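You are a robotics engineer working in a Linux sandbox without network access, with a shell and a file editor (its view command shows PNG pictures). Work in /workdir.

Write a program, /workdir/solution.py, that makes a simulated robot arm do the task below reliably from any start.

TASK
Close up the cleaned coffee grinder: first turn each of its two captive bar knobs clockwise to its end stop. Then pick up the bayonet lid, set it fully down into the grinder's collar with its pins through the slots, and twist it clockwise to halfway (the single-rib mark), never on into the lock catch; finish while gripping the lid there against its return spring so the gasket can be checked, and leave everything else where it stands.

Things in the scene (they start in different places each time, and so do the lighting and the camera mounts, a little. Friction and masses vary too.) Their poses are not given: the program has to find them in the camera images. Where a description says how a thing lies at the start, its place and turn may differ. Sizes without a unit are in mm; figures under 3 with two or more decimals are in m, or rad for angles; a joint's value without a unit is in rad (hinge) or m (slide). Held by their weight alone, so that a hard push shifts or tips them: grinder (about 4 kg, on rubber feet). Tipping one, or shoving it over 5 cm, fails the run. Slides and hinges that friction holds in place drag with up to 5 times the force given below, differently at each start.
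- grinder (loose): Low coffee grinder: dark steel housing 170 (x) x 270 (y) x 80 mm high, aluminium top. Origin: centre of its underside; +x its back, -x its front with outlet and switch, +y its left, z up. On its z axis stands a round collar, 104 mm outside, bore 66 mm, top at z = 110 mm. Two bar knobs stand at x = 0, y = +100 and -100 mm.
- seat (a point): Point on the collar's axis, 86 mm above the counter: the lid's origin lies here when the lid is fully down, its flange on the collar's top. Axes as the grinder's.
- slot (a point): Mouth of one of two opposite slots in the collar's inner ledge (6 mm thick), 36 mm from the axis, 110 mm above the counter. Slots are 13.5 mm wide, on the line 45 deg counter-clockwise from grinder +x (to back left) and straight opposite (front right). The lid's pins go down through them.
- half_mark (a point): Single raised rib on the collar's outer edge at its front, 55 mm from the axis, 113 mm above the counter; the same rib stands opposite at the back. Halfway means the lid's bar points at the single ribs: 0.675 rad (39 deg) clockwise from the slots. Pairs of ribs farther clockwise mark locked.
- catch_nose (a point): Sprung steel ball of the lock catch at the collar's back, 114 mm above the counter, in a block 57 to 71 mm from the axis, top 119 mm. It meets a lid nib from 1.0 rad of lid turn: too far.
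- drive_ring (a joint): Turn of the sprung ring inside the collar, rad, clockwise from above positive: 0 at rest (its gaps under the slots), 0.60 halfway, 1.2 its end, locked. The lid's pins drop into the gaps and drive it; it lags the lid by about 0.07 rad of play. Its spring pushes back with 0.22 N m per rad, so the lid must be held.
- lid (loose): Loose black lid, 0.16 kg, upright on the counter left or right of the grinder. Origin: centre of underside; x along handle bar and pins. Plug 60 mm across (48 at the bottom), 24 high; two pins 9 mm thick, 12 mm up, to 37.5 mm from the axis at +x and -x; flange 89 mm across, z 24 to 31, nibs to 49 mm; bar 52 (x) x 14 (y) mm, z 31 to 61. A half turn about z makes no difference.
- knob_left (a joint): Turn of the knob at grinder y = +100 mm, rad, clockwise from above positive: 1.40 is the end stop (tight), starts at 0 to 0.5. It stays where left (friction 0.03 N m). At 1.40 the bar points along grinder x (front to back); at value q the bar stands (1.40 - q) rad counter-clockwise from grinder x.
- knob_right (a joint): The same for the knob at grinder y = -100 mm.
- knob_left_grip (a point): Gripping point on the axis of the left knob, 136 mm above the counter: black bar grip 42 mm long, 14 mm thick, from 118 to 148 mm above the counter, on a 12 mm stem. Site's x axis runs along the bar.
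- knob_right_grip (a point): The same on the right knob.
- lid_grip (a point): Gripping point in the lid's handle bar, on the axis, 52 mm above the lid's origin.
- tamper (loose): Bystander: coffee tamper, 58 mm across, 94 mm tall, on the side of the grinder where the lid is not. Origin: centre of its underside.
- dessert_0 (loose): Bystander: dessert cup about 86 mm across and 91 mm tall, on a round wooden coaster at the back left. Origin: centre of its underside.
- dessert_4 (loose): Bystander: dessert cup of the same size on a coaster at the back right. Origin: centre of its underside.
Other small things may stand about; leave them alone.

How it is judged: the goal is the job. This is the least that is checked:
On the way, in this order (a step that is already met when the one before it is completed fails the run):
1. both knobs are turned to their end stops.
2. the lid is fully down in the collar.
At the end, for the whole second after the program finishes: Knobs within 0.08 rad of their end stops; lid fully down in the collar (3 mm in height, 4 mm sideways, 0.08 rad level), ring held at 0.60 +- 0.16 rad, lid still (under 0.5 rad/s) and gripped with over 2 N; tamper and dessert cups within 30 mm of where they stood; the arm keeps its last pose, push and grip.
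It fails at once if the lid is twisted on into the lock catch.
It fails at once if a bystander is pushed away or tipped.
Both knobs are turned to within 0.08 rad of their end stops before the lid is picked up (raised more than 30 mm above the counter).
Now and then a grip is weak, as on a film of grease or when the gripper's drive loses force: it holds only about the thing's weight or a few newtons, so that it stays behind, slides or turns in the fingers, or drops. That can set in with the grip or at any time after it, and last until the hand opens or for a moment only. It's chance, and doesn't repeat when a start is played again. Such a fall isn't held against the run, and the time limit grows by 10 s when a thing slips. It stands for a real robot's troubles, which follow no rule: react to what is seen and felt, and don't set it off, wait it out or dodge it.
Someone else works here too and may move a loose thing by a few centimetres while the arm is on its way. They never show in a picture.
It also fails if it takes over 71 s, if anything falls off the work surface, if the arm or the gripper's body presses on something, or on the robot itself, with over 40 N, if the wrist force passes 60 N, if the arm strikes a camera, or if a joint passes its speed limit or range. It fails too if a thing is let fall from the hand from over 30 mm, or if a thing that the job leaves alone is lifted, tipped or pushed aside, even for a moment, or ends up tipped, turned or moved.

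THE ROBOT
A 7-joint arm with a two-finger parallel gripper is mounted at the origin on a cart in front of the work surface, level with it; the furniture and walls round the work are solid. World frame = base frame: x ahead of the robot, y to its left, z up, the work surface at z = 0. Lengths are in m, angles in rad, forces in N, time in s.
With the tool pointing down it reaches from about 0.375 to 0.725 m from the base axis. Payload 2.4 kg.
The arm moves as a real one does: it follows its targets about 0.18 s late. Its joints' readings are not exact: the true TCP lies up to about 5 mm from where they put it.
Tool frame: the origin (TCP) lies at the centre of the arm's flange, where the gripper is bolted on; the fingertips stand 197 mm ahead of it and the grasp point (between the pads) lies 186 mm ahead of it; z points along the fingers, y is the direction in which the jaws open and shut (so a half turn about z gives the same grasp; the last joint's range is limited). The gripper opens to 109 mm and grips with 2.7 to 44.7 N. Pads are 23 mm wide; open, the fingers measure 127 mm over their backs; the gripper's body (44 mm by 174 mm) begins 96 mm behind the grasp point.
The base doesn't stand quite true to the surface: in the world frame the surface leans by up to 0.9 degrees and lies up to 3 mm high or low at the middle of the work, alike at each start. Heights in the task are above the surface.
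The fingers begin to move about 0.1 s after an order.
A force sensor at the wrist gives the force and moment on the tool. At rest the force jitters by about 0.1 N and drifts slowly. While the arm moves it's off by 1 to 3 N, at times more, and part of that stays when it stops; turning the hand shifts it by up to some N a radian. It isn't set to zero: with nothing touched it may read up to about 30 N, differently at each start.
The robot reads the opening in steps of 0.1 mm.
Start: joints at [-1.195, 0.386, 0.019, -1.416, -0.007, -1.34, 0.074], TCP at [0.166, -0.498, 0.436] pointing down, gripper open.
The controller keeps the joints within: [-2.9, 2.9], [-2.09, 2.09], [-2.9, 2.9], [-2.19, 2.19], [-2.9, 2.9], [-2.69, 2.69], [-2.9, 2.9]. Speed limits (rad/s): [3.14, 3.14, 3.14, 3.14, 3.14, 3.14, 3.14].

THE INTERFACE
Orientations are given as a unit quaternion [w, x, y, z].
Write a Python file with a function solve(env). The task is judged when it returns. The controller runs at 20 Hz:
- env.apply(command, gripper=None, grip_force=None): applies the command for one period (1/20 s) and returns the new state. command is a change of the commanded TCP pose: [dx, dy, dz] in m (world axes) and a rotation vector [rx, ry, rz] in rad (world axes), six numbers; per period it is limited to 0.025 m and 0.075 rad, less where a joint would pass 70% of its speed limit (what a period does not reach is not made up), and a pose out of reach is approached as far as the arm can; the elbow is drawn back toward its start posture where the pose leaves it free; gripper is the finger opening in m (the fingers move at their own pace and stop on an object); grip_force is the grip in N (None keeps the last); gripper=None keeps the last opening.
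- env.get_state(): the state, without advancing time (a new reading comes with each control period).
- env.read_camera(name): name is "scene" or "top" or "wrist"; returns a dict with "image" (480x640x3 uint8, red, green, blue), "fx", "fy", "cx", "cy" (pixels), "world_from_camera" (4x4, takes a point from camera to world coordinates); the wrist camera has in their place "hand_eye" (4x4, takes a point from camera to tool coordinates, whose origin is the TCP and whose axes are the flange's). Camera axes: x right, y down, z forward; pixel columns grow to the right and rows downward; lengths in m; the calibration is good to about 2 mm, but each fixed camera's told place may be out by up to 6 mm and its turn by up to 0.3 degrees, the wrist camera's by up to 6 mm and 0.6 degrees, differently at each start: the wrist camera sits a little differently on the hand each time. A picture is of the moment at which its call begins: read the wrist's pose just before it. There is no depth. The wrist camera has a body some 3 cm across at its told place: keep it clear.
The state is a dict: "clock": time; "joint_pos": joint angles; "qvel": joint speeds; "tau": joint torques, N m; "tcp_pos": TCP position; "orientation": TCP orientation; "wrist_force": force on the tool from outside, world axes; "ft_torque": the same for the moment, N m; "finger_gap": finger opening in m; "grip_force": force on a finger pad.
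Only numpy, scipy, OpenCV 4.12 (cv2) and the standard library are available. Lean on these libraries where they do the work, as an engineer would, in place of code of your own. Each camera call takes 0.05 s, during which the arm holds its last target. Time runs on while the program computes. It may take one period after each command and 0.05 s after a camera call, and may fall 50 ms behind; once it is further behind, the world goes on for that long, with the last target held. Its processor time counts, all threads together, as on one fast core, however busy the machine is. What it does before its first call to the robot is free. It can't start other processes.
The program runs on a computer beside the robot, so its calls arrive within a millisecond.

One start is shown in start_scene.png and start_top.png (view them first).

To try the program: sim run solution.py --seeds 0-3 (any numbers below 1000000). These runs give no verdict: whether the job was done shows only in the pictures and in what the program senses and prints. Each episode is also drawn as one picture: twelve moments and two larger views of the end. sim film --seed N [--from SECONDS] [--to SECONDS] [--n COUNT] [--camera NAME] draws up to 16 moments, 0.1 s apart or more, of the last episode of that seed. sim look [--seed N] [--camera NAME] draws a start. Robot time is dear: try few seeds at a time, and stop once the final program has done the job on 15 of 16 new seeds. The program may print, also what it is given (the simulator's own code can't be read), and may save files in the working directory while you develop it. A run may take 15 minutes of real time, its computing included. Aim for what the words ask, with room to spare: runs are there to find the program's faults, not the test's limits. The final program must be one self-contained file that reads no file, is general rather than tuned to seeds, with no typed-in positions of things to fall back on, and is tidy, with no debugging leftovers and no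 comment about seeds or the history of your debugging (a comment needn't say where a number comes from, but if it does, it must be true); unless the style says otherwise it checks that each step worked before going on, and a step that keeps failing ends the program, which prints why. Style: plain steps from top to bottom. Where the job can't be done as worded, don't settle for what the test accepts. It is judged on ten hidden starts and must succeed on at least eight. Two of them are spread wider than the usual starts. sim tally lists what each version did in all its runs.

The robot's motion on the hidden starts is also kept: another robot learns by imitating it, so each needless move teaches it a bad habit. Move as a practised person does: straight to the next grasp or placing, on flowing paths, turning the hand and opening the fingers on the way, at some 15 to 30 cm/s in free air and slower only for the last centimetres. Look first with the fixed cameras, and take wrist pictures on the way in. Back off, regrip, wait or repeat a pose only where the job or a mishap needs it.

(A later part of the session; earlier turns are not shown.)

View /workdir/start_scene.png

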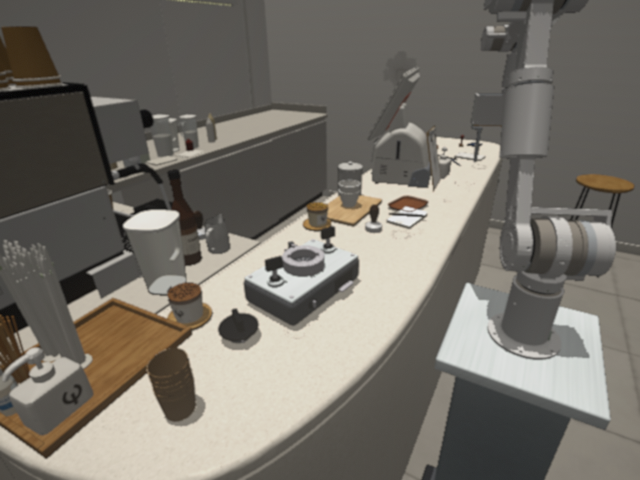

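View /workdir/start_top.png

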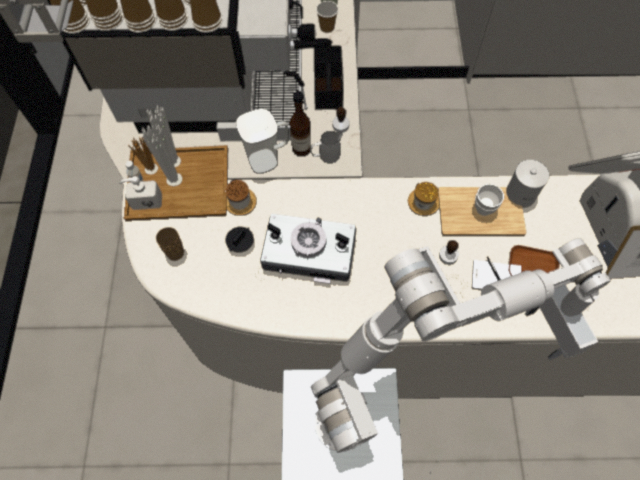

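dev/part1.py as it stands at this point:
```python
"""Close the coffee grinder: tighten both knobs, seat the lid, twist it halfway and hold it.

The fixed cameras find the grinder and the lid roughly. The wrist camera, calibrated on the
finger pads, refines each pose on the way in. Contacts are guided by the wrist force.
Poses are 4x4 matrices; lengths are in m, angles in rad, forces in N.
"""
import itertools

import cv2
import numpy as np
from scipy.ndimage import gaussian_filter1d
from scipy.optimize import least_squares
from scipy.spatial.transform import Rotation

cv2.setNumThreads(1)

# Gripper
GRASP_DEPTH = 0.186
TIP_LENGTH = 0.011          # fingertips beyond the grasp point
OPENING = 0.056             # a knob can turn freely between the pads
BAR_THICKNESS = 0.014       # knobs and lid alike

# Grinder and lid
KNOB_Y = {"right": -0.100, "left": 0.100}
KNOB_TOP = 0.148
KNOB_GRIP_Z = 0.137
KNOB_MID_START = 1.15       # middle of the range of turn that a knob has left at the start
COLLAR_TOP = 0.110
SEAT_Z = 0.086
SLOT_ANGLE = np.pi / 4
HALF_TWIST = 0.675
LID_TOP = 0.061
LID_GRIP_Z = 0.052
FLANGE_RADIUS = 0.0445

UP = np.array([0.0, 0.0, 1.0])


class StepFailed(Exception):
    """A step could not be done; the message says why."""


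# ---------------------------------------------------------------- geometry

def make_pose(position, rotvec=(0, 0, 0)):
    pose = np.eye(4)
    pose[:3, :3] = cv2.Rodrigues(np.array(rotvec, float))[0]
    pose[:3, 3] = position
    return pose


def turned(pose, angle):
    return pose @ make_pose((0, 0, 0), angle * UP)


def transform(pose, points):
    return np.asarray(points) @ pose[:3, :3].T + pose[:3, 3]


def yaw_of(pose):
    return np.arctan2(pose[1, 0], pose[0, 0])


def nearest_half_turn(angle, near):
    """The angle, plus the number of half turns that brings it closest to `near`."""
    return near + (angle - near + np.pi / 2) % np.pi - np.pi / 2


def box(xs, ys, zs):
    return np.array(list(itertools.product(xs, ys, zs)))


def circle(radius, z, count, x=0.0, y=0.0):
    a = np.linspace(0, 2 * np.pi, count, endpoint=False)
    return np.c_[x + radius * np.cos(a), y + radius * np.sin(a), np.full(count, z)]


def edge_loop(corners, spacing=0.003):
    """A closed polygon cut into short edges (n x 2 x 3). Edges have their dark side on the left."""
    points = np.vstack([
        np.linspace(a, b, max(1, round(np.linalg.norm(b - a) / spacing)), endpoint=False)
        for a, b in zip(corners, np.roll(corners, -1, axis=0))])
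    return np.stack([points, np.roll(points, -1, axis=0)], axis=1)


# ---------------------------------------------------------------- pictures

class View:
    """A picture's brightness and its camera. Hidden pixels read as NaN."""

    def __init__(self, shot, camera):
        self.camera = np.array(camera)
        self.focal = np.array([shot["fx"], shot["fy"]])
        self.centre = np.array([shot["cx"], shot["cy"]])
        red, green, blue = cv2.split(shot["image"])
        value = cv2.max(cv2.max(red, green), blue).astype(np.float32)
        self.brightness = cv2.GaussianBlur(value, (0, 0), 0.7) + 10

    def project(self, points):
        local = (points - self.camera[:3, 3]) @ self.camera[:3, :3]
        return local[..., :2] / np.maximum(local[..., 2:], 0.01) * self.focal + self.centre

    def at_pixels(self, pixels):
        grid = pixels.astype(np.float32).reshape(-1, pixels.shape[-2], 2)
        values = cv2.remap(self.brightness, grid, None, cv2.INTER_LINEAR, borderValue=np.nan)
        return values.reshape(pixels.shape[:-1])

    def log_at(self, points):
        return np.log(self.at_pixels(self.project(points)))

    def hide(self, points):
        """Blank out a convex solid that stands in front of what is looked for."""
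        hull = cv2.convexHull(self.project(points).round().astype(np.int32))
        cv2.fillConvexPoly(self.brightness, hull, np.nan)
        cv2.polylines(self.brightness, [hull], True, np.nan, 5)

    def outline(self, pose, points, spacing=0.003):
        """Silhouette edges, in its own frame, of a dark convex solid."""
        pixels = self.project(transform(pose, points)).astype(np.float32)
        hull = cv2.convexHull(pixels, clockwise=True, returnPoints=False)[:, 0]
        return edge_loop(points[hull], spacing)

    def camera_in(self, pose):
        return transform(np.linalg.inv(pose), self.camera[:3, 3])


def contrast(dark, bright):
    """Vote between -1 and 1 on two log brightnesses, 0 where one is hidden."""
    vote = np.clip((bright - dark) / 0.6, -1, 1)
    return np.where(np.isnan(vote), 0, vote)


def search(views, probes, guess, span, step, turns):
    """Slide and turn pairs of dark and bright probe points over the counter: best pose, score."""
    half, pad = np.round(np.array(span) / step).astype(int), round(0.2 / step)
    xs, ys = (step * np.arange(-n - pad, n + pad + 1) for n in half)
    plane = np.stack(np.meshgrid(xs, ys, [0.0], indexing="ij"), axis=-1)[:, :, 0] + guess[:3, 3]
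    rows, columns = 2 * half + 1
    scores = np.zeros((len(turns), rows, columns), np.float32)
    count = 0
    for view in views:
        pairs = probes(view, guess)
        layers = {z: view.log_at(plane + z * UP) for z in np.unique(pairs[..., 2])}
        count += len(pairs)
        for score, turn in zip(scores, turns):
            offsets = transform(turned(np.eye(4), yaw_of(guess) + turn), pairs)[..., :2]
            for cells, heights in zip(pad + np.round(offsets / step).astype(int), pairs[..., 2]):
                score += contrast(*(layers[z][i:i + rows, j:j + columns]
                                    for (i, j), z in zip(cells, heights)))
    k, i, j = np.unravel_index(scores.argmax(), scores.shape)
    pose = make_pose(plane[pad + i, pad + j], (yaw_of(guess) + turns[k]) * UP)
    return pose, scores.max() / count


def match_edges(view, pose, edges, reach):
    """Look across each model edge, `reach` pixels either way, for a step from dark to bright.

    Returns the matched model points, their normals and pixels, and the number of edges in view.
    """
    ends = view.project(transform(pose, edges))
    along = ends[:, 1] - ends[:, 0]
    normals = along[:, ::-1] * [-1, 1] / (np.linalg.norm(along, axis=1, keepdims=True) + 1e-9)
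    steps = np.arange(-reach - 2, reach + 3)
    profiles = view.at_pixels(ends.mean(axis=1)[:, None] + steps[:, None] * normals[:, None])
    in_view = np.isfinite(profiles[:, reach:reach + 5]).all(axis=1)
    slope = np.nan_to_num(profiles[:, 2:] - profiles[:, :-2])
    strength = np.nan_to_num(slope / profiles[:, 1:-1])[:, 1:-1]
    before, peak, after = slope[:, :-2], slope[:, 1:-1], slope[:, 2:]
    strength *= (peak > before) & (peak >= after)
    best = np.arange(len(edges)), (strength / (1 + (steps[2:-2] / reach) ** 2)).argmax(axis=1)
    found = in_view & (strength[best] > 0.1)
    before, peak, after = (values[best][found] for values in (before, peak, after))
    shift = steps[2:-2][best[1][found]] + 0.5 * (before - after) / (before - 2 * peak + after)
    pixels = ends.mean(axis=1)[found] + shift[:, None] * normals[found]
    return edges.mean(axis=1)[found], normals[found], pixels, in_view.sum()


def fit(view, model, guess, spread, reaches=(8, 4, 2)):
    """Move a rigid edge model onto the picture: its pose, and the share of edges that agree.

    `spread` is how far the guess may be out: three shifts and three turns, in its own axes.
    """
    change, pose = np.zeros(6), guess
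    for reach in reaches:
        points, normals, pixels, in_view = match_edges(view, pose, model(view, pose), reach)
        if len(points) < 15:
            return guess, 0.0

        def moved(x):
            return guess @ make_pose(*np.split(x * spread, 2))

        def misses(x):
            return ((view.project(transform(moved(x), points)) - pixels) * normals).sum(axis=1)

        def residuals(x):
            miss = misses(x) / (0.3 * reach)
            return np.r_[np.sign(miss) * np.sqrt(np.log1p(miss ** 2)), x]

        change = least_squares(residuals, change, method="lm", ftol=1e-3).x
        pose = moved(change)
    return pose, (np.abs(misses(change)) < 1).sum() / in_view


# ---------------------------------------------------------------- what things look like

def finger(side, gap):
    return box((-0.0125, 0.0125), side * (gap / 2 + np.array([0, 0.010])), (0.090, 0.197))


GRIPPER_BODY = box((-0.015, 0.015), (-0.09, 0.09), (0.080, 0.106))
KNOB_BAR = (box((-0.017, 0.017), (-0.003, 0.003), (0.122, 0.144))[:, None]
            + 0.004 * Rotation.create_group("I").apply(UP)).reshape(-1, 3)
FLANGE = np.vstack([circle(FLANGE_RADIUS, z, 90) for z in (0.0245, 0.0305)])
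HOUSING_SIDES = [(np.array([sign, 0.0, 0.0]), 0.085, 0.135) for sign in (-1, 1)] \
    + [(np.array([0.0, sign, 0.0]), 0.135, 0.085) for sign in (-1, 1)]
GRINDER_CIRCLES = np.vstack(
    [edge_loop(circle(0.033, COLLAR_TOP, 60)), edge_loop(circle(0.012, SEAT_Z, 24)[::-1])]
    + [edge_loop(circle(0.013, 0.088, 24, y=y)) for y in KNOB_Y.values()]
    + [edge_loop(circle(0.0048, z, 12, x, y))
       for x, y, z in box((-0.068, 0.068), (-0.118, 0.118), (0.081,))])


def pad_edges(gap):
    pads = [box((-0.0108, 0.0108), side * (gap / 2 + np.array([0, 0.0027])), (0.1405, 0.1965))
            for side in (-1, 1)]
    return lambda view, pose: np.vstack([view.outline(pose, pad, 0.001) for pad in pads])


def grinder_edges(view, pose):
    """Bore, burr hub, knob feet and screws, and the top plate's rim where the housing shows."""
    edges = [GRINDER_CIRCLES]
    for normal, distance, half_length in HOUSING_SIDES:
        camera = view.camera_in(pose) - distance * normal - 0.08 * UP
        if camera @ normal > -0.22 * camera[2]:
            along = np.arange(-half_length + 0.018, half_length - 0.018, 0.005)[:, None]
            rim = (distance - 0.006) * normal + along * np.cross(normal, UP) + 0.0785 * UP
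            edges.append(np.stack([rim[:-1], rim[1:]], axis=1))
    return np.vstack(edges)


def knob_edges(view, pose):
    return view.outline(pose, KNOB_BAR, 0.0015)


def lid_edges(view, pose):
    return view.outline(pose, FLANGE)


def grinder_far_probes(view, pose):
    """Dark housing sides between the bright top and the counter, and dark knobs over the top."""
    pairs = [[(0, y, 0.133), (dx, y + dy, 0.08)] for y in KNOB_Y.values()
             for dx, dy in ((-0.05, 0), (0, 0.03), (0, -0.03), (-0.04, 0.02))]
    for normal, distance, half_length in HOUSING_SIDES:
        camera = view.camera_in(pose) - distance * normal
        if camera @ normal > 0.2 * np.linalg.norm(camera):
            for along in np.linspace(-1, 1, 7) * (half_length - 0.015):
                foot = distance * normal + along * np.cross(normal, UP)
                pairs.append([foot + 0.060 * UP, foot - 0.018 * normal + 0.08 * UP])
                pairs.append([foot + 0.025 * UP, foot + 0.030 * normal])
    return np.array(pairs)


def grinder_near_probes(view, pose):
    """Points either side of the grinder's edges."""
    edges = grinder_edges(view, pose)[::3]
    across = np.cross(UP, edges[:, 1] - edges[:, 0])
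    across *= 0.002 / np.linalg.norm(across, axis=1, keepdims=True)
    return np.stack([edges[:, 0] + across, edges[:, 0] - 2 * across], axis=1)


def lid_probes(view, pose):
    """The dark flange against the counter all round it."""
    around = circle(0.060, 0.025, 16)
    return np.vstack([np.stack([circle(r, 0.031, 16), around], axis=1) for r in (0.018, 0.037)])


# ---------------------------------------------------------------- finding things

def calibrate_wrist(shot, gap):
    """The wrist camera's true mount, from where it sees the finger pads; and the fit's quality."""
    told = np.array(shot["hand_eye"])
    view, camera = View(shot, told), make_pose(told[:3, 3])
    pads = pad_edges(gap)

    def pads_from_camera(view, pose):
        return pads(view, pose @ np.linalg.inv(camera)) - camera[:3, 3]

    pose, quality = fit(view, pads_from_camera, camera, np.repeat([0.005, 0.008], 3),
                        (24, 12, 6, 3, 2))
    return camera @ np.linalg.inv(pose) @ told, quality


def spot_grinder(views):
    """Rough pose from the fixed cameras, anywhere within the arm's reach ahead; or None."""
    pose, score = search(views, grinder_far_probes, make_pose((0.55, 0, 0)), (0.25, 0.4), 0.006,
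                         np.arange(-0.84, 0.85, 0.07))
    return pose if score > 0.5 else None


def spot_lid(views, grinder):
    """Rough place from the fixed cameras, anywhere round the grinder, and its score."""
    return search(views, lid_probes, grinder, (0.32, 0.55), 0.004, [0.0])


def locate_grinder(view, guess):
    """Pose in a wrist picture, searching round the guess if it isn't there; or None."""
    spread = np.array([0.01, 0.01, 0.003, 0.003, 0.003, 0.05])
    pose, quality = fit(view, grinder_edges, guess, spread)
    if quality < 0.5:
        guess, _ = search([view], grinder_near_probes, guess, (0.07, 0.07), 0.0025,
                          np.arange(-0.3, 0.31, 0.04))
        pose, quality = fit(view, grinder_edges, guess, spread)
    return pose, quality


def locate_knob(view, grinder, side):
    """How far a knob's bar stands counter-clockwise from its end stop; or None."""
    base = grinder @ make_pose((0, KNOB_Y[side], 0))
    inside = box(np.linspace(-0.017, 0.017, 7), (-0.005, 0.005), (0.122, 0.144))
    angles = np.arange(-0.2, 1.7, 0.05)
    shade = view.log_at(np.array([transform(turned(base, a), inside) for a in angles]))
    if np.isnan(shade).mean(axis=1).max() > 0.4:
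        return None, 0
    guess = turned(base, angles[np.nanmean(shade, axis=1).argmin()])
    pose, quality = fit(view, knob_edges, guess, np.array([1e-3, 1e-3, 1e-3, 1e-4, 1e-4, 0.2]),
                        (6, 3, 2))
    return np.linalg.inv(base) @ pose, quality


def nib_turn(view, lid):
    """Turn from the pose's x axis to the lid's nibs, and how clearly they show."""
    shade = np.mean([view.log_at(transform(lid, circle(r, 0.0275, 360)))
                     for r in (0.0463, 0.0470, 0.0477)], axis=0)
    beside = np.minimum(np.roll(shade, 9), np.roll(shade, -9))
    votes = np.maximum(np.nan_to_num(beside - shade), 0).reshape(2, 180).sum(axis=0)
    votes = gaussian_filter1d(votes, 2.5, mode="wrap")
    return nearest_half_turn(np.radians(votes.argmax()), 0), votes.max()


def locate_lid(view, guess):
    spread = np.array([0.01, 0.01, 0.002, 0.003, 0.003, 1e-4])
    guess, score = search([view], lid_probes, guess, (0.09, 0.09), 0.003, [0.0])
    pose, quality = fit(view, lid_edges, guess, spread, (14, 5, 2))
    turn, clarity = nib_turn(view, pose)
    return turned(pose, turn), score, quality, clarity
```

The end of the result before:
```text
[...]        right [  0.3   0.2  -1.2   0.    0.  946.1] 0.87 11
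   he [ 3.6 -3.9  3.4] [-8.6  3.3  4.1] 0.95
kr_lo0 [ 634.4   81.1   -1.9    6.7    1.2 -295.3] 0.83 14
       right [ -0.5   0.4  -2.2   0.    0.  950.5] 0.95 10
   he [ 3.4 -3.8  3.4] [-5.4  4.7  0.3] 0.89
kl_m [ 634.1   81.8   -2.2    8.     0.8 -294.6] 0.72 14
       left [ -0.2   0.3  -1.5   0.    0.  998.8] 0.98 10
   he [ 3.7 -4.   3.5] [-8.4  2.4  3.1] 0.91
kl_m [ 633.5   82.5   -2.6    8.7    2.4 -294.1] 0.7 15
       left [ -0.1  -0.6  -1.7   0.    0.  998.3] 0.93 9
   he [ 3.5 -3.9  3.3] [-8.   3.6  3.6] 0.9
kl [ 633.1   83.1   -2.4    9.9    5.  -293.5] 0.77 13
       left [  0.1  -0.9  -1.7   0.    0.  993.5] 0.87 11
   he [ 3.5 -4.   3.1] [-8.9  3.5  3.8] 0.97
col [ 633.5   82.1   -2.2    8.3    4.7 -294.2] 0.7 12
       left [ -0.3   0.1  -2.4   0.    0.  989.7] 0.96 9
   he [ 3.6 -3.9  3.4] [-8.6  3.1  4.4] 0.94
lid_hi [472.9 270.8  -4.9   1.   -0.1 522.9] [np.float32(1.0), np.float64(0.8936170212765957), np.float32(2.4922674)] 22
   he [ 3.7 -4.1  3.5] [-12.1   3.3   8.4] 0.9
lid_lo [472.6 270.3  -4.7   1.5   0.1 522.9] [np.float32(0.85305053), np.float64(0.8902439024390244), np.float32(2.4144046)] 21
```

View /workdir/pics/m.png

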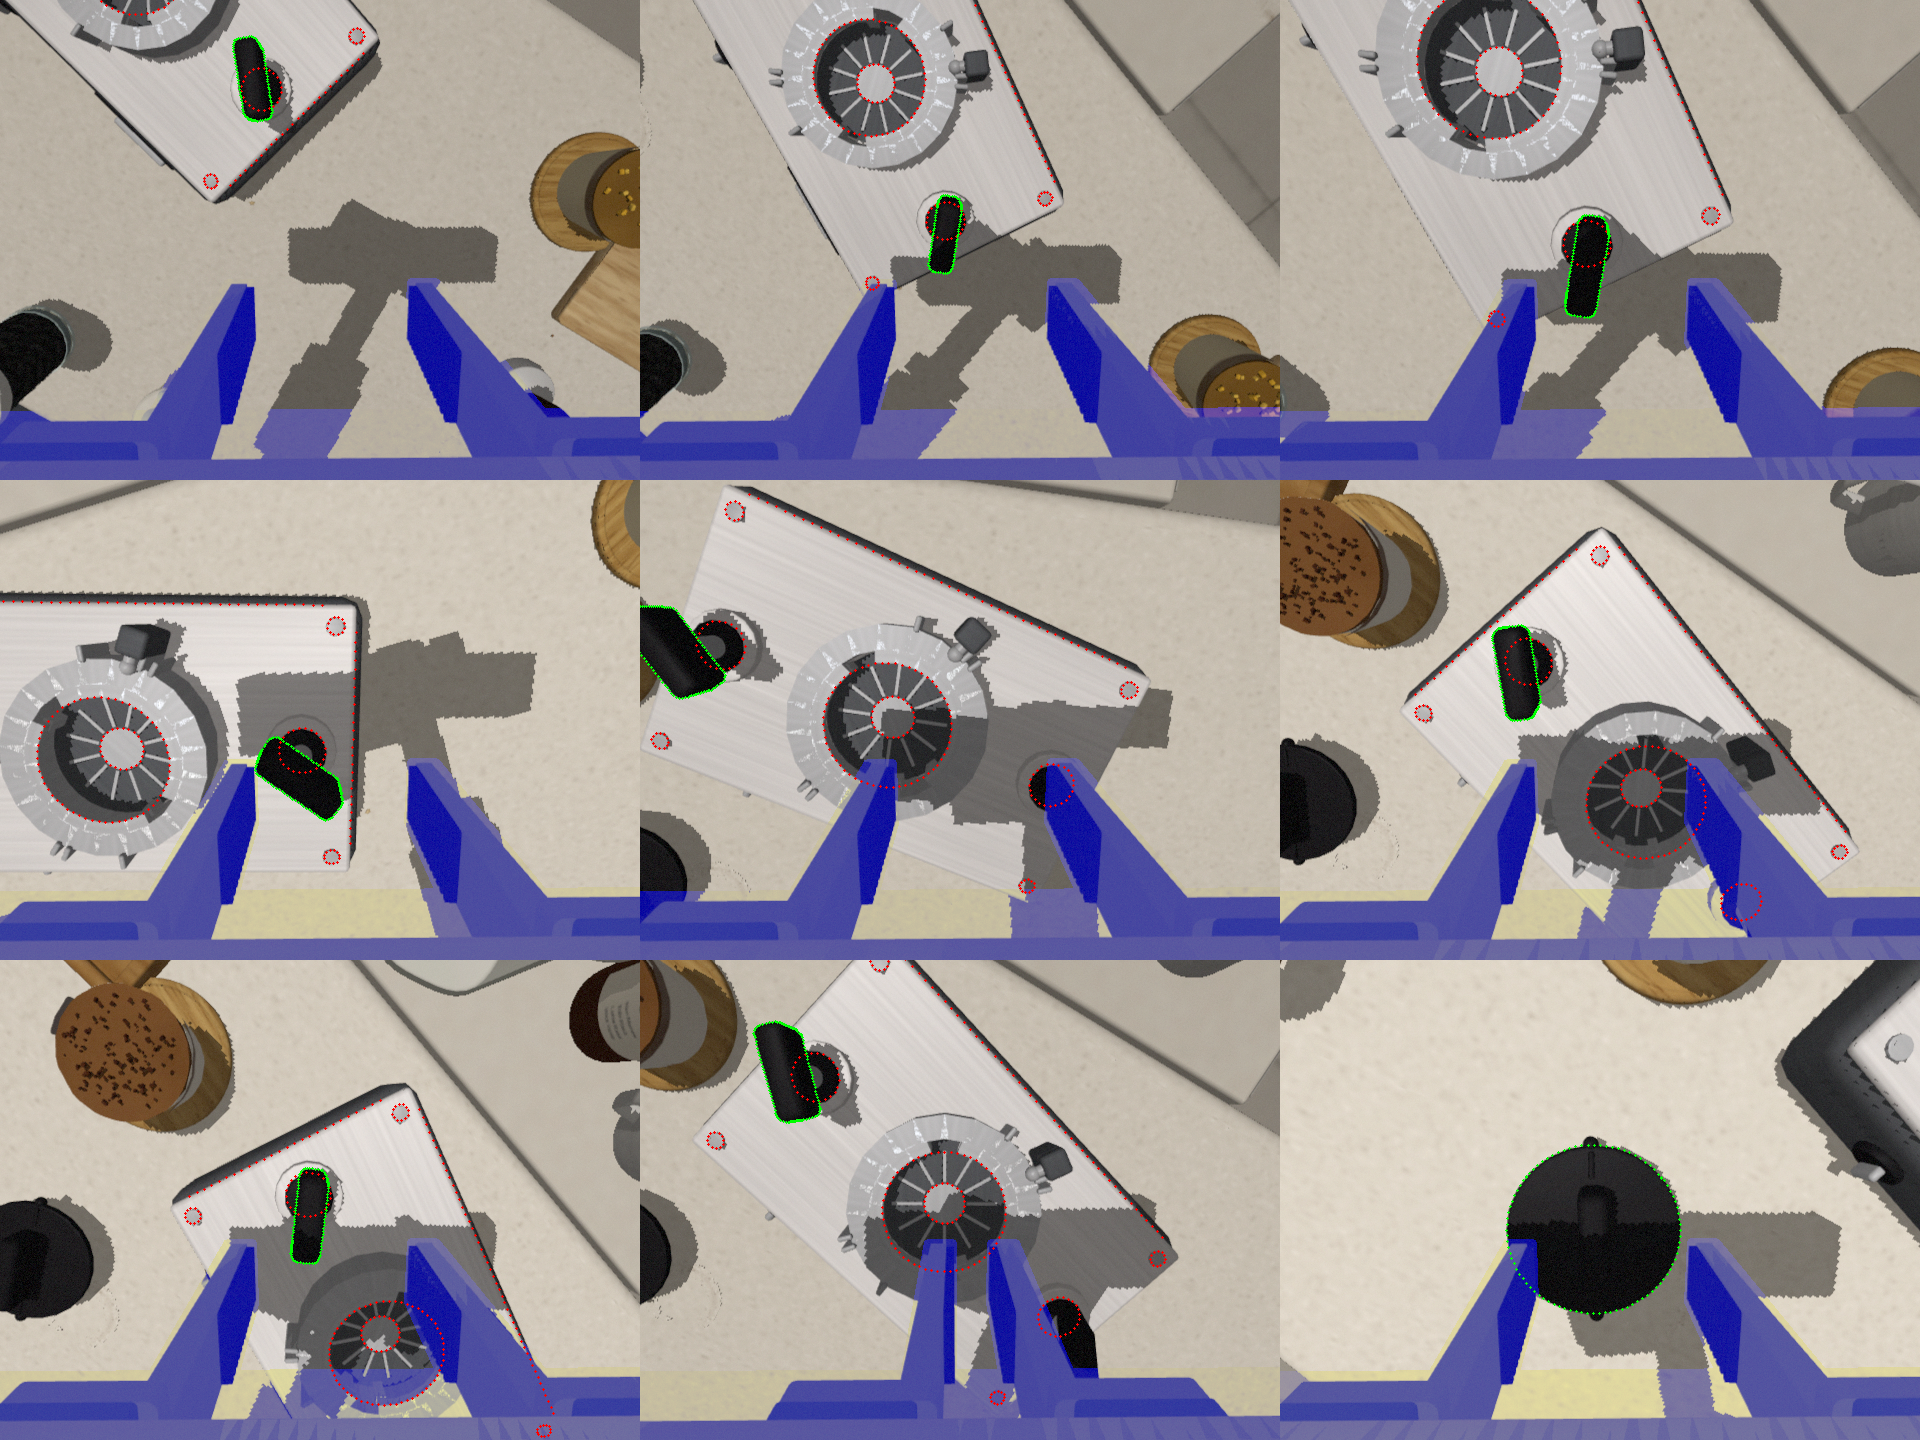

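```bash
cd /workdir; python3 - <<'E'
s=open('dev/part1.py').read()
s=s[:s.index('def spot_lid')]
s=s.replace('''UP = np.array([0.0, 0.0, 1.0])
''','''# Motion
PERIOD = 0.05
LAG = 0.18
RAMP = 0.45                 # time a stroke takes to gather speed, and to lose it
FREE_SPEED = 0.27
DESCENT_SPEED = 0.17
INSERT_SPEED = 0.03
TURN_SPEED = 1.1
ATTEMPTS = 4

UP = np.array([0.0, 0.0, 1.0])
''')
s=s.replace('''BAR_THICKNESS = 0.014       # knobs and lid alike
''','''BAR_THICKNESS = 0.014       # knobs and lid alike
BODY_HEIGHT = 0.096         # gripper's body over the grasp point
KNOB_GRIP_FORCE = 30.0
LID_GRIP_FORCE = 35.0
''')
s=s.replace('''    around = circle(0.060, 0.025, 16)
''','''    around = circle(0.060, 0.031, 16)
    toward_camera = view.camera_in(pose) / np.linalg.norm(view.camera_in(pose))
    around[:, 2] -= 0.02 * np.round(around[:, :2] @ toward_camera[:2] / 0.060)  # past plug and bar
''')
s=s.replace('''def yaw_of(pose):
    return np.arctan2(pose[1, 0], pose[0, 0])
''','''def yaw_of(pose):
    return np.arctan2(pose[1, 0], pose[0, 0])


def levelled(pose):
    return make_pose(pose[:3, 3], yaw_of(pose) * UP)
''')
s=s.replace('''    count = 0
    for view in views:''','''    for view in views:''').replace('''        count += len(pairs)
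''','').replace('''            for cells, heights in zip(pad + np.round(offsets / step).astype(int), pairs[..., 2]):
                score += contrast(*(layers[z][i:i + rows, j:j + columns]
                                    for (i, j), z in zip(cells, heights)))
''','''            votes = 0
            for cells, heights in zip(pad + np.round(offsets / step).astype(int), pairs[..., 2]):
                votes += contrast(*(layers[z][i:i + rows, j:j + columns]
                                    for (i, j), z in zip(cells, heights)))
            score += (votes / len(pairs)) ** 3      # one clear view outweighs two vague ones
''').replace('scores.max() / count','scores.max() / len(views)').replace('pose if score > 0.5 else','pose if score > 0.15 else')
s+='''def spot_lid(views, grinder):
    """Rough place from the fixed cameras, anywhere round the grinder, and its score."""
    return search(views, lid_probes, grinder, (0.32, 0.55), 0.004, [0.0])


def locate_grinder(view, guess):
    """Pose in a wrist picture, searching round the guess if it isn't there; or None."""
    spread = np.array([0.01, 0.01, 0.003, 0.001, 0.001, 0.05])
    pose, quality = fit(view, grinder_edges, levelled(guess), spread)
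    if quality < 0.55:
        guess, _ = search([view], grinder_near_probes, guess, (0.07, 0.07), 0.0025,
                          np.arange(-0.3, 0.31, 0.05))
        pose, quality = fit(view, grinder_edges, guess, spread)
    return pose if quality > 0.5 else None


def locate_knob(view, grinder, side):
    """How far a knob's bar stands counter-clockwise from its end stop; or None."""
    base = grinder @ make_pose((0, KNOB_Y[side], 0))
    inside = box(np.linspace(-0.017, 0.017, 7), (-0.005, 0.005), (0.122, 0.144))
    angles = np.arange(-0.2, 1.7, 0.05)
    shade = view.log_at(np.array([transform(turned(base, a), inside) for a in angles]))
    if np.isnan(shade).mean(axis=1).max() > 0.5:
        return None
    guess = turned(base, angles[np.nanmean(shade, axis=1).argmin()])
    spread = np.array([1e-3, 1e-3, 1e-3, 1e-4, 1e-4, 0.2])
    pose, quality = fit(view, knob_edges, guess, spread, (6, 3, 2))
    return yaw_of(np.linalg.inv(base) @ pose) if quality > 0.5 else None


def nib_turn(view, lid):
    """Turn from the pose's x axis to the lid's nibs; or None."""
    shade = np.mean([view.log_at(transform(lid, circle(r, 0.0275, 360)))
                     for r in (0.0463, 0.0470, 0.0477)], axis=0)
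    beside = np.minimum(np.roll(shade, 9), np.roll(shade, -9))
    votes = np.maximum(np.nan_to_num(beside - shade), 0).reshape(2, 180).sum(axis=0)
    votes = gaussian_filter1d(votes, 2.5, mode="wrap")
    return nearest_half_turn(np.radians(votes.argmax()), 0) if votes.max() > 0.15 else None


def locate_lid(view, guess, span):
    """Pose of the upright lid in a wrist picture, within `span` of the guess; or None."""
    if span:
        guess, _ = search([view], lid_probes, guess, (span, span), 0.003, [0.0])
    spread = np.array([0.01, 0.01, 0.004, 0.001, 0.001, 1e-4])
    pose, quality = fit(view, lid_edges, levelled(guess), spread, (16, 6, 2))
    turn = nib_turn(view, pose) if quality > 0.5 else None
    return None if turn is None else turned(pose, turn)


# ---------------------------------------------------------------- the arm

def stroke_progress(time, run):
    """Share done of a stroke that takes `run` at full speed and has a smooth ramp at each end."""
    def ramp_area(t):
        u = np.clip(t / RAMP, 0, 1)
        return RAMP * (u ** 3 - u ** 4 / 2) + max(t - RAMP, 0)
    return (ramp_area(time) - ramp_area(time - run)) / run


class Arm:
    """Moves the grasp point, fingers down, as a sum of smooth strokes that may overlap.

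    A place is (x, y, z, yaw); a load is the force and the moment about z.
    """

    def __init__(self, env):
        self.env = env
        self.state = env.get_state()
        self.time = self.state["clock"]
        self.sent = np.r_[self.state["tcp_pos"] - GRASP_DEPTH * UP, yaw_of(self.hand())]
        self.origin = self.sent.copy()
        self.strokes = []
        self.trim = np.zeros(4)
        self.opening, self.grip_force = None, None
        self.free_loads = []
        self.load_model = np.zeros((3, 4))

    def hand(self):
        turn = Rotation.from_quat(self.state["orientation"], scalar_first=True)
        return make_pose(self.state["tcp_pos"], turn.as_rotvec())

    def place(self):
        hand = self.hand()
        return np.r_[transform(hand, GRASP_DEPTH * UP),
                     nearest_half_turn(yaw_of(hand), self.sent[3])]

    def planned(self, time):
        return self.origin + sum(move * stroke_progress(time - start, run)
                                 for start, run, move in self.strokes)

    def time_left(self):
        ends = [start + run + RAMP for start, run, _ in self.strokes]
        return max(ends, default=-np.inf) - self.time

    def stroke(self, move, speed=FREE_SPEED, turn_speed=TURN_SPEED, delay=0.0, end=0.0):
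        """Add a relative move that ends no sooner than `end`. Returns the time it ends."""
        move, start = np.array(move, float), self.time + delay
        run = max(np.linalg.norm(move[:3]) / speed, abs(move[3]) / turn_speed,
                  end - start - RAMP, PERIOD)
        self.strokes.append((start, run, move))
        return start + run + RAMP

    def halt(self, rewind=0.0):
        """Drop all strokes and stay where the plan was `rewind` seconds ago."""
        self.origin, self.strokes = self.planned(self.time - rewind), []

    def step(self, touching=False):
        """Run one period. In contact the hand gives way sideways; in free air it trims its aim."""
        # Time spent on a picture is made up gradually, so that the hand keeps its pace.
        self.state = self.env.get_state()
        behind = self.state["clock"] - self.time
        if behind > 2 * PERIOD:
            self.strokes = [(start + behind, run, move) for start, run, move in self.strokes]
            self.time, behind = self.state["clock"], 0.0
        self.time += PERIOD + min(behind, PERIOD / 4)

        move = self.planned(self.time) + self.trim - self.sent
        move /= max(1.0, np.linalg.norm(move[:3]) / 0.022, abs(move[3]) / 0.074)
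        self.state = self.env.apply([*move[:3], 0, 0, move[3]], self.opening, self.grip_force)
        self.sent += move

        if touching:
            push = self.load()[:2]
            self.origin[:2] += 4e-5 * (push - np.clip(push, -2, 2))
            return
        self.free_loads.append((self.load_terms(), self.raw_load()))
        due = self.planned(self.time - LAG)
        rate = np.abs(self.planned(self.time) - self.planned(self.time - 2 * LAG)) / (2 * LAG)
        if np.linalg.norm(rate[:2]) < 0.03:
            self.trim += 0.12 * (due - self.place()) * (rate < 0.03)

    def raw_load(self):
        return np.r_[self.state["wrist_force"], self.state["ft_torque"][2]]

    def load_terms(self):
        yaw = yaw_of(self.hand())
        return np.array([1.0, np.cos(yaw), np.sin(yaw)])

    def tare(self):
        """Zero the load here, allowing for how the reading has varied with yaw in free air."""
        terms, loads = map(np.array, zip(*self.free_loads))
        self.load_model = np.linalg.lstsq(terms, loads, rcond=None)[0]
        self.load_model[0] += (loads - terms @ self.load_model)[-4:].mean(axis=0)

    def load(self):
        return self.raw_load() - self.load_terms() @ self.load_model

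    def holds_bar(self):
        """Whether a bar lies flat between the pads and is firmly squeezed."""
        return (abs(self.state["finger_gap"] - BAR_THICKNESS) < 0.0025
                and self.state["grip_force"] > 0.4 * self.grip_force)

    def grip(self, force):
        """Close on a bar as the hand comes to rest. Returns whether it is held."""
        self.opening, self.grip_force = 0.0, force
        for _ in range(20):
            touching = self.state["finger_gap"] < BAR_THICKNESS + 0.018
            self.step(touching)
            if not touching:
                self.tare()
            if self.holds_bar():
                return True
        return False

    def release(self):
        """Stop, and open until the wrist camera sees what lies between the fingers."""
        self.halt()
        self.opening = OPENING
        for _ in range(20):
            self.step(touching=True)
            if self.state["finger_gap"] > 0.04:
                return
        raise StepFailed("the gripper does not open")


# ---------------------------------------------------------------- what is known of the scene

class Scene:
    """The latest poses of the grinder, its knobs and the lid, and the hand's goals on them."""

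    def __init__(self, env, arm):
        self.env, self.arm = env, arm
        self.fixed_views = [self.fixed_view("scene"), self.fixed_view("top")]
        self.grinder = spot_grinder(self.fixed_views)
        if self.grinder is None:
            raise StepFailed("the fixed cameras do not show the grinder")
        self.lid, self.lid_score = spot_lid(self.fixed_views, self.grinder)
        self.knob_angle = dict.fromkeys(KNOB_Y, KNOB_MID_START)
        self.lid_in_hand = None
        self.hand_eye, self.hand_eye_quality = None, -1.0

    def fixed_view(self, name):
        shot = self.env.read_camera(name)
        return View(shot, shot["world_from_camera"])

    def wrist_view(self):
        """A wrist picture with the gripper blanked out, and the hand's pose at that moment."""
        self.arm.state = self.env.get_state()
        shot = self.env.read_camera("wrist")
        hand, gap = self.arm.hand(), self.arm.state["finger_gap"]
        if self.hand_eye_quality < 0.88 and gap > 0.05:
            hand_eye, quality = calibrate_wrist(shot, gap)
            if quality > self.hand_eye_quality:
                self.hand_eye, self.hand_eye_quality = hand_eye, quality
        view = View(shot, hand @ self.hand_eye)
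        for part in (finger(-1, gap), finger(1, gap), GRIPPER_BODY):
            view.hide(transform(hand, part))
        return view, hand

    def spot_hidden_lid(self):
        """If the arm hid the lid from the top camera at the start, look again now."""
        if self.lid_score < 0.85:
            lid, score = spot_lid([self.fixed_views[0], self.fixed_view("top")], self.grinder)
            if score > self.lid_score:
                self.lid, self.lid_score = lid, score

    def update_grinder(self, view):
        grinder = locate_grinder(view, self.grinder)
        if grinder is not None:
            self.grinder = grinder
        return grinder is not None

    def look_at_knob(self, side):
        view, _ = self.wrist_view()
        angle = locate_knob(view, self.grinder, side) if self.update_grinder(view) else None
        if angle is not None:
            self.knob_angle[side] = angle
        return angle is not None

    def look_at_lid(self, span=0.09):
        lid = locate_lid(self.wrist_view()[0], self.lid, span)
        if lid is not None:
            self.lid = lid
        return lid is not None

    def look_past_lid(self):
        """Update how the lid sits in the hand, and the grinder from what shows round it."""
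        view, hand = self.wrist_view()
        lid = locate_lid(view, hand @ self.lid_in_hand, 0)
        if lid is not None:
            self.lid_in_hand = np.linalg.inv(hand) @ lid
        self.lid = hand @ self.lid_in_hand
        view.hide(transform(self.lid, circle(0.050, 0.028, 24)))
        return self.update_grinder(view)

    def knob_goal(self, side):
        return np.r_[transform(self.grinder, (0, KNOB_Y[side], KNOB_GRIP_Z)),
                     yaw_of(self.grinder) + self.knob_angle[side]]

    def lid_goal(self):
        point = transform(self.lid, LID_GRIP_Z * UP)
        knobs = transform(self.grinder, [(0, y, KNOB_TOP) for y in KNOB_Y.values()])
        if np.linalg.norm((knobs - point)[:, :2], axis=1).min() < 0.115:
            point[2] = max(point[2], knobs[0, 2] + 0.005 - BODY_HEIGHT)
        return np.r_[point, nearest_half_turn(yaw_of(self.lid),
                                              yaw_of(self.grinder) + SLOT_ANGLE / 2)]

    def collar_goal(self, height):
        """The hand's place that holds the lid, pins in line with the slots, over its seat."""
        grasp = transform(np.linalg.inv(self.lid_in_hand), GRASP_DEPTH * UP)
        seat = turned(self.grinder @ make_pose((SEAT_Z + height) * UP), SLOT_ANGLE)
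        return np.r_[transform(seat, grasp), yaw_of(seat)]

    def height(self, above_counter):
        return self.grinder[2, 3] + above_counter


# ---------------------------------------------------------------- steps

def fly_to(arm, goal, look, clear_z, cruise_z, carrying=False):
    """Rise, cross and come down on `goal()` in one flowing path, calling `look()` on the way in.

    The crossing begins at the height `clear_z`. Returns False if the goal is not seen, or if
    the grip on what is carried fails.
    """
    arm.halt()
    aim, start = goal(), arm.origin.copy()
    delay = (clear_z - start[2]) / FREE_SPEED + RAMP / 2 if clear_z > start[2] else 0.0
    arrival = arm.stroke((aim - start) * [1, 1, 0, 1], delay=delay)
    arm.stroke((0, 0, cruise_z - start[2], 0), end=arrival if cruise_z < start[2] else 0.0)
    seen, descending, next_look = False, False, 0.0
    while not descending or arm.time_left() > 0.1:
        arm.step()
        if carrying and not arm.holds_bar():
            return False
        to_go = aim - arm.place()
        if arm.time >= next_look and np.linalg.norm(to_go[:2]) < 0.13 and to_go[2] < -0.03:
            seen, next_look = look(), arm.time + 0.35
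            shift = (goal() - aim) * [1, 1, descending, 1]
            if descending and np.linalg.norm(shift[:2]) > 0.01:
                arm.halt(rewind=LAG / 2)
                return fly_to(arm, goal, look, 0.0, max(arm.origin[2], aim[2] + 0.04), carrying)
            arrival = arm.stroke(shift, end=arrival)
            aim = goal()
        still_to_cross = np.abs(aim - arm.planned(arm.time))
        if seen and not descending and np.all(still_to_cross[[0, 1, 3]] < (0.03, 0.03, 0.3)):
            arm.stroke((0, 0, aim[2] - cruise_z, 0), DESCENT_SPEED, end=arm.time + 0.85)
            descending = True
        if not seen and not descending and arm.time > deadline:
            return False
    return True


def turn_to_stop(arm, stop_yaw):
    """Turn the gripped knob clockwise until its stop is felt or the grip gives way."""
    arm.stroke((0, 0, 0, stop_yaw - 0.04 - arm.place()[3]))
    while arm.time_left() > -LAG and arm.holds_bar():
        arm.step(touching=True)
        if arm.load()[3] > 0.35 and arm.place()[3] < stop_yaw + 0.05:
            break
    arm.halt(rewind=LAG / 2)


def tighten_knob(arm, scene, side):
    hover = scene.height(KNOB_TOP + TIP_LENGTH + 0.035)
    if not fly_to(arm, lambda: scene.knob_goal(side), lambda: scene.look_at_knob(side),
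                  scene.height(KNOB_GRIP_Z + 0.005), hover):
        raise StepFailed(f"the wrist camera does not show the {side} knob")
    for _ in range(ATTEMPTS):
        if arm.grip(KNOB_GRIP_FORCE):
            turn_to_stop(arm, yaw_of(scene.grinder))
        arm.release()
        if scene.look_at_knob(side) and scene.knob_angle[side] < 0.04:
            return
        line_up(arm, scene.knob_goal(side))
    raise StepFailed(f"the {side} knob is not seen at its end stop")


def line_up(arm, goal):
    """Square the open fingers with the bar that stands between them."""
    arm.halt()
    arm.stroke(goal - arm.origin, DESCENT_SPEED)
    while arm.time_left() > 0.1:
        arm.step()


def grip_lid(arm, scene):
    held = arm.grip(LID_GRIP_FORCE)
    lid = make_pose(scene.lid[:3, 3], arm.place()[3] * UP)
    scene.lid_in_hand = np.linalg.inv(arm.hand()) @ lid
    scene.lid_in_hand[1, 3] = 0.0       # the pads centre the bar
    return held


def fetch_lid(arm, scene):
    if not fly_to(arm, scene.lid_goal, scene.look_at_lid, scene.height(KNOB_GRIP_Z + 0.005),
                  scene.height(KNOB_TOP + TIP_LENGTH + 0.025)):
        raise StepFailed("the wrist camera does not show the lid")
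    return grip_lid(arm, scene) and fly_to(
        arm, lambda: scene.collar_goal(0.024), scene.look_past_lid,
        scene.height(LID_GRIP_Z + 0.09), scene.height(LID_GRIP_Z + KNOB_TOP + 0.018), carrying=True)


def seat_lid(arm, scene):
    """Lower the lid until it bears on the collar. Returns whether it is fully down."""
    seat_z = scene.collar_goal(0)[2]
    arm.stroke((0, 0, -0.027, 0), INSERT_SPEED)
    for _ in range(4):
        arm.step()
    arm.tare()
    while arm.time_left() > -LAG and arm.load()[2] < 4:
        arm.step(touching=True)
    arm.halt(rewind=LAG / 2)
    return abs(arm.place()[2] - seat_z) < 0.004


def twist_lid(arm, scene):
    half_mark = yaw_of(scene.grinder) + SLOT_ANGLE - HALF_TWIST
    arm.stroke((0, 0, 0, half_mark - arm.place()[3]), turn_speed=0.7)
    while arm.time_left() > -0.4:
        arm.step(touching=True)
    scene.look_past_lid()
    return arm.holds_bar()


def solve(env):
    arm = Arm(env)
    try:
        scene = Scene(env, arm)
        arm.opening = OPENING
        tighten_knob(arm, scene, "right")
        tighten_knob(arm, scene, "left")
        scene.spot_hidden_lid()
        print(fetch_lid(arm, scene) and seat_lid(arm, scene) and twist_lid(arm, scene))
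    except StepFailed as reason:
        print("Stopped:", reason)
'''
s=s.replace("    seen, descending, next_look = False, False, 0.0\n","    seen, descending, next_look, deadline = False, False, 0.0, arrival + 0.8\n")
open('solution.py','w').write(s)
E
cat > dev/tail.py <<'E'

# ---- development recorder
import pickle as _pk, os as _os, traceback as _tb
np.set_printoptions(precision=1,suppress=True,linewidth=200)
_solve=solve; _ev=[]; _log=[]; _pics=[]; _ctx={'q':[],'stack':[]}
def _p(r):
    if isinstance(r,np.ndarray) and r.shape==(4,4): return str(np.r_[r[:3,3],yaw_of(r)]*1e3)
    if isinstance(r,tuple): return ' '.join(_p(x) for x in r)
    if isinstance(r,(float,np.floating)): return '%.3f'%r
    return str(r)
def _wrap(n):
    f=globals()[n]
    def g(*a,**k):
        _ctx['stack'].append(n)
        try: r=f(*a,**k)
        finally: _ctx['stack'].pop()
        if n=='fit': _ctx['q'].append(round(float(r[1]),2))
        else: _ev.append('%.2f #%d %s %s %s'%(_ctx['env'].get_state()['clock'],len(_pics)-1,n,_p(r),_ctx['q'] or '')); _ctx['q']=[]
        return r
    globals()[n]=g
for _n in 'fit calibrate_wrist spot_grinder spot_lid locate_grinder locate_knob locate_lid fly_to turn_to_stop line_up grip_lid seat_lid twist_lid reach_lid carry_lid set_lid_down regrip_lid'.split():
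    if _n in globals(): _wrap(_n)
_ai=Arm.__init__
def _ai2(s,e): _ai(s,e); _ctx['arm']=s
Arm.__init__=_ai2
def _fault(env,c,g,f): return c,g,f
class _Env:
    def __init__(s,e): s.e=e
    def get_state(s): return s.e.get_state()
    def read_camera(s,n):
        st=s.e.get_state(); r=s.e.read_camera(n); _pics.append((n,st,r)); return r
    def apply(s,c,g=None,f=None):
        c,g,f=_fault(s.e,c,g,f)
        st=s.e.apply(c,g,f); a=_ctx['arm']; a.state=st
        _log.append((st,np.array(c),g,a.place(),a.planned(a.time),a.trim.copy(),a.load(),'/'.join(_ctx['stack']))); return st
def solve(env):
    _ctx['env']=env
    try: _solve(_Env(env))
    except Exception: _tb.print_exc(); print(_tb.format_exc())
    finally: _pk.dump((_ev,_log,_pics),open('/workdir/data/run_%s.pkl'%_TAG,'wb'))
E
cat > dev/go.sh <<'E'
#!/bin/bash
# usage: [FAULT=file] go.sh seed...
cd /workdir
for s in "$@"; do (cat solution.py dev/tail.py $FAULT; echo "_TAG='$s'") > dev/rec.py; sim run dev/rec.py --seeds $s | grep -v '^1 run'; done
E
chmod +x dev/go.sh
cat > dev/show.py <<'E'
import pickle,sys,numpy as np
np.set_printoptions(precision=1,suppress=True,linewidth=200)
ev,log,pics=pickle.load(open(f'data/run_{sys.argv[1]}.pkl','rb'))
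if len(sys.argv)==2: print('\n'.join(ev))
else:
  for st,c,g,pl,ref,trim,ld,stk in log[::int(sys.argv[4]) if len(sys.argv)>4 else 1]:
    if float(sys.argv[2])<=st['clock']<=float(sys.argv[3]): print('%.2f'%st['clock'],pl*1e3,'err',(ref-pl)*1e3,'trim',trim*1e3,'F',ld[:3],'Mz %.2f gap %.1f gf %.1f'%(ld[3],st['finger_gap']*1e3,st['grip_force']),stk.split('/')[-1])
E
dev/go.sh 0; python3 dev/show.py 0
```

```text
seed 0: ran (21.37 s, 0.12 s of it while the program computed)
  peaks (forces smoothed over 0.04 s; joint_speed as a share of its limit): {'wrist_N': 6.26, 'joint_speed': 0.34}
  printed:
    True
seed 0 drawn, picture: /workdir/pics/film_11_0.png
0.10 #1 spot_grinder [ 634.   66.    0. -280.] 
0.17 #1 spot_lid [ 470.  266.    0. -280.] 1.000 
2.57 #2 calibrate_wrist [  67.9   -6.8   23.1 1574.6] 0.997 [1.0]
2.57 #2 locate_grinder [ 629.5   81.6   -1.4 -296.3] [0.15, 0.61]
2.57 #2 locate_knob None [0.29]
2.92 #3 locate_grinder [ 634.    81.2   -2.6 -296.5] [0.62]
2.92 #3 locate_knob 0.949 [0.9]
3.27 #4 locate_grinder [ 634.    81.2   -2.3 -302.6] [0.75]
3.27 #4 locate_knob 0.946 [0.89]
3.67 #4 fly_to True 
5.52 #4 turn_to_stop None 
5.92 #5 locate_grinder [ 634.2   80.4   -2.3 -294.9] [0.77]
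5.92 #5 locate_knob -0.004 [0.73]
7.02 #6 locate_grinder [ 634.1   81.3   -2.6 -294.8] [0.69]
7.02 #6 locate_knob 0.995 [0.95]
7.37 #7 locate_grinder [ 633.8   81.7   -2.1 -294.5] [0.69]
7.37 #7 locate_knob 0.997 [0.92]
7.72 #8 locate_grinder [ 633.6   82.2   -2.  -294.9] [0.76]
7.72 #8 locate_knob 0.998 [0.76]
8.07 #8 fly_to True 
9.97 #8 turn_to_stop None 
10.37 #9 locate_grinder [ 633.7   81.3   -2.4 -295.1] [0.76]
10.37 #9 locate_knob -0.001 [0.76]
11.37 #10 locate_lid None [0.12]
11.72 #11 locate_lid [472.4 271.1  -5.8 522.9] [0.95]
12.07 #12 locate_lid [472.8 270.7  -5.4 522.9] [0.91]
12.42 #13 locate_lid [472.8 270.6  -5.3 522.9] [0.94]
12.77 #14 locate_lid [472.9 270.5  -5.  522.9] [0.94]
13.12 #15 locate_lid [472.8 270.3  -4.7 522.9] [0.93]
13.52 #15 fly_to True 
13.97 #15 grip_lid True 
15.47 #16 locate_lid [557.2 172.9 163.3 543.5] [0.93]
15.47 #16 locate_grinder [ 632.8   81.4   -1.8 -296.2] [0.68]
15.82 #17 locate_lid [613.9 107.7 162.7 528.8] [0.92]
15.82 #17 locate_grinder [ 633.4   81.4   -1.5 -295.1] [0.53, 0.53]
16.17 #18 locate_lid [633.9  86.9 139.6 513.8] [0.93]
16.17 #18 locate_grinder [ 633.5   80.6   -1.3 -294.3] [0.6]
16.57 #18 fly_to True 
18.12 #18 seat_lid True 
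20.02 #19 locate_lid [ 633.3   80.6   80.2 -182.3] [0.91]
20.02 #19 locate_grinder [ 633.8   80.6   -0.7 -295.4] [0.57]
20.02 #19 twist_lid True
```

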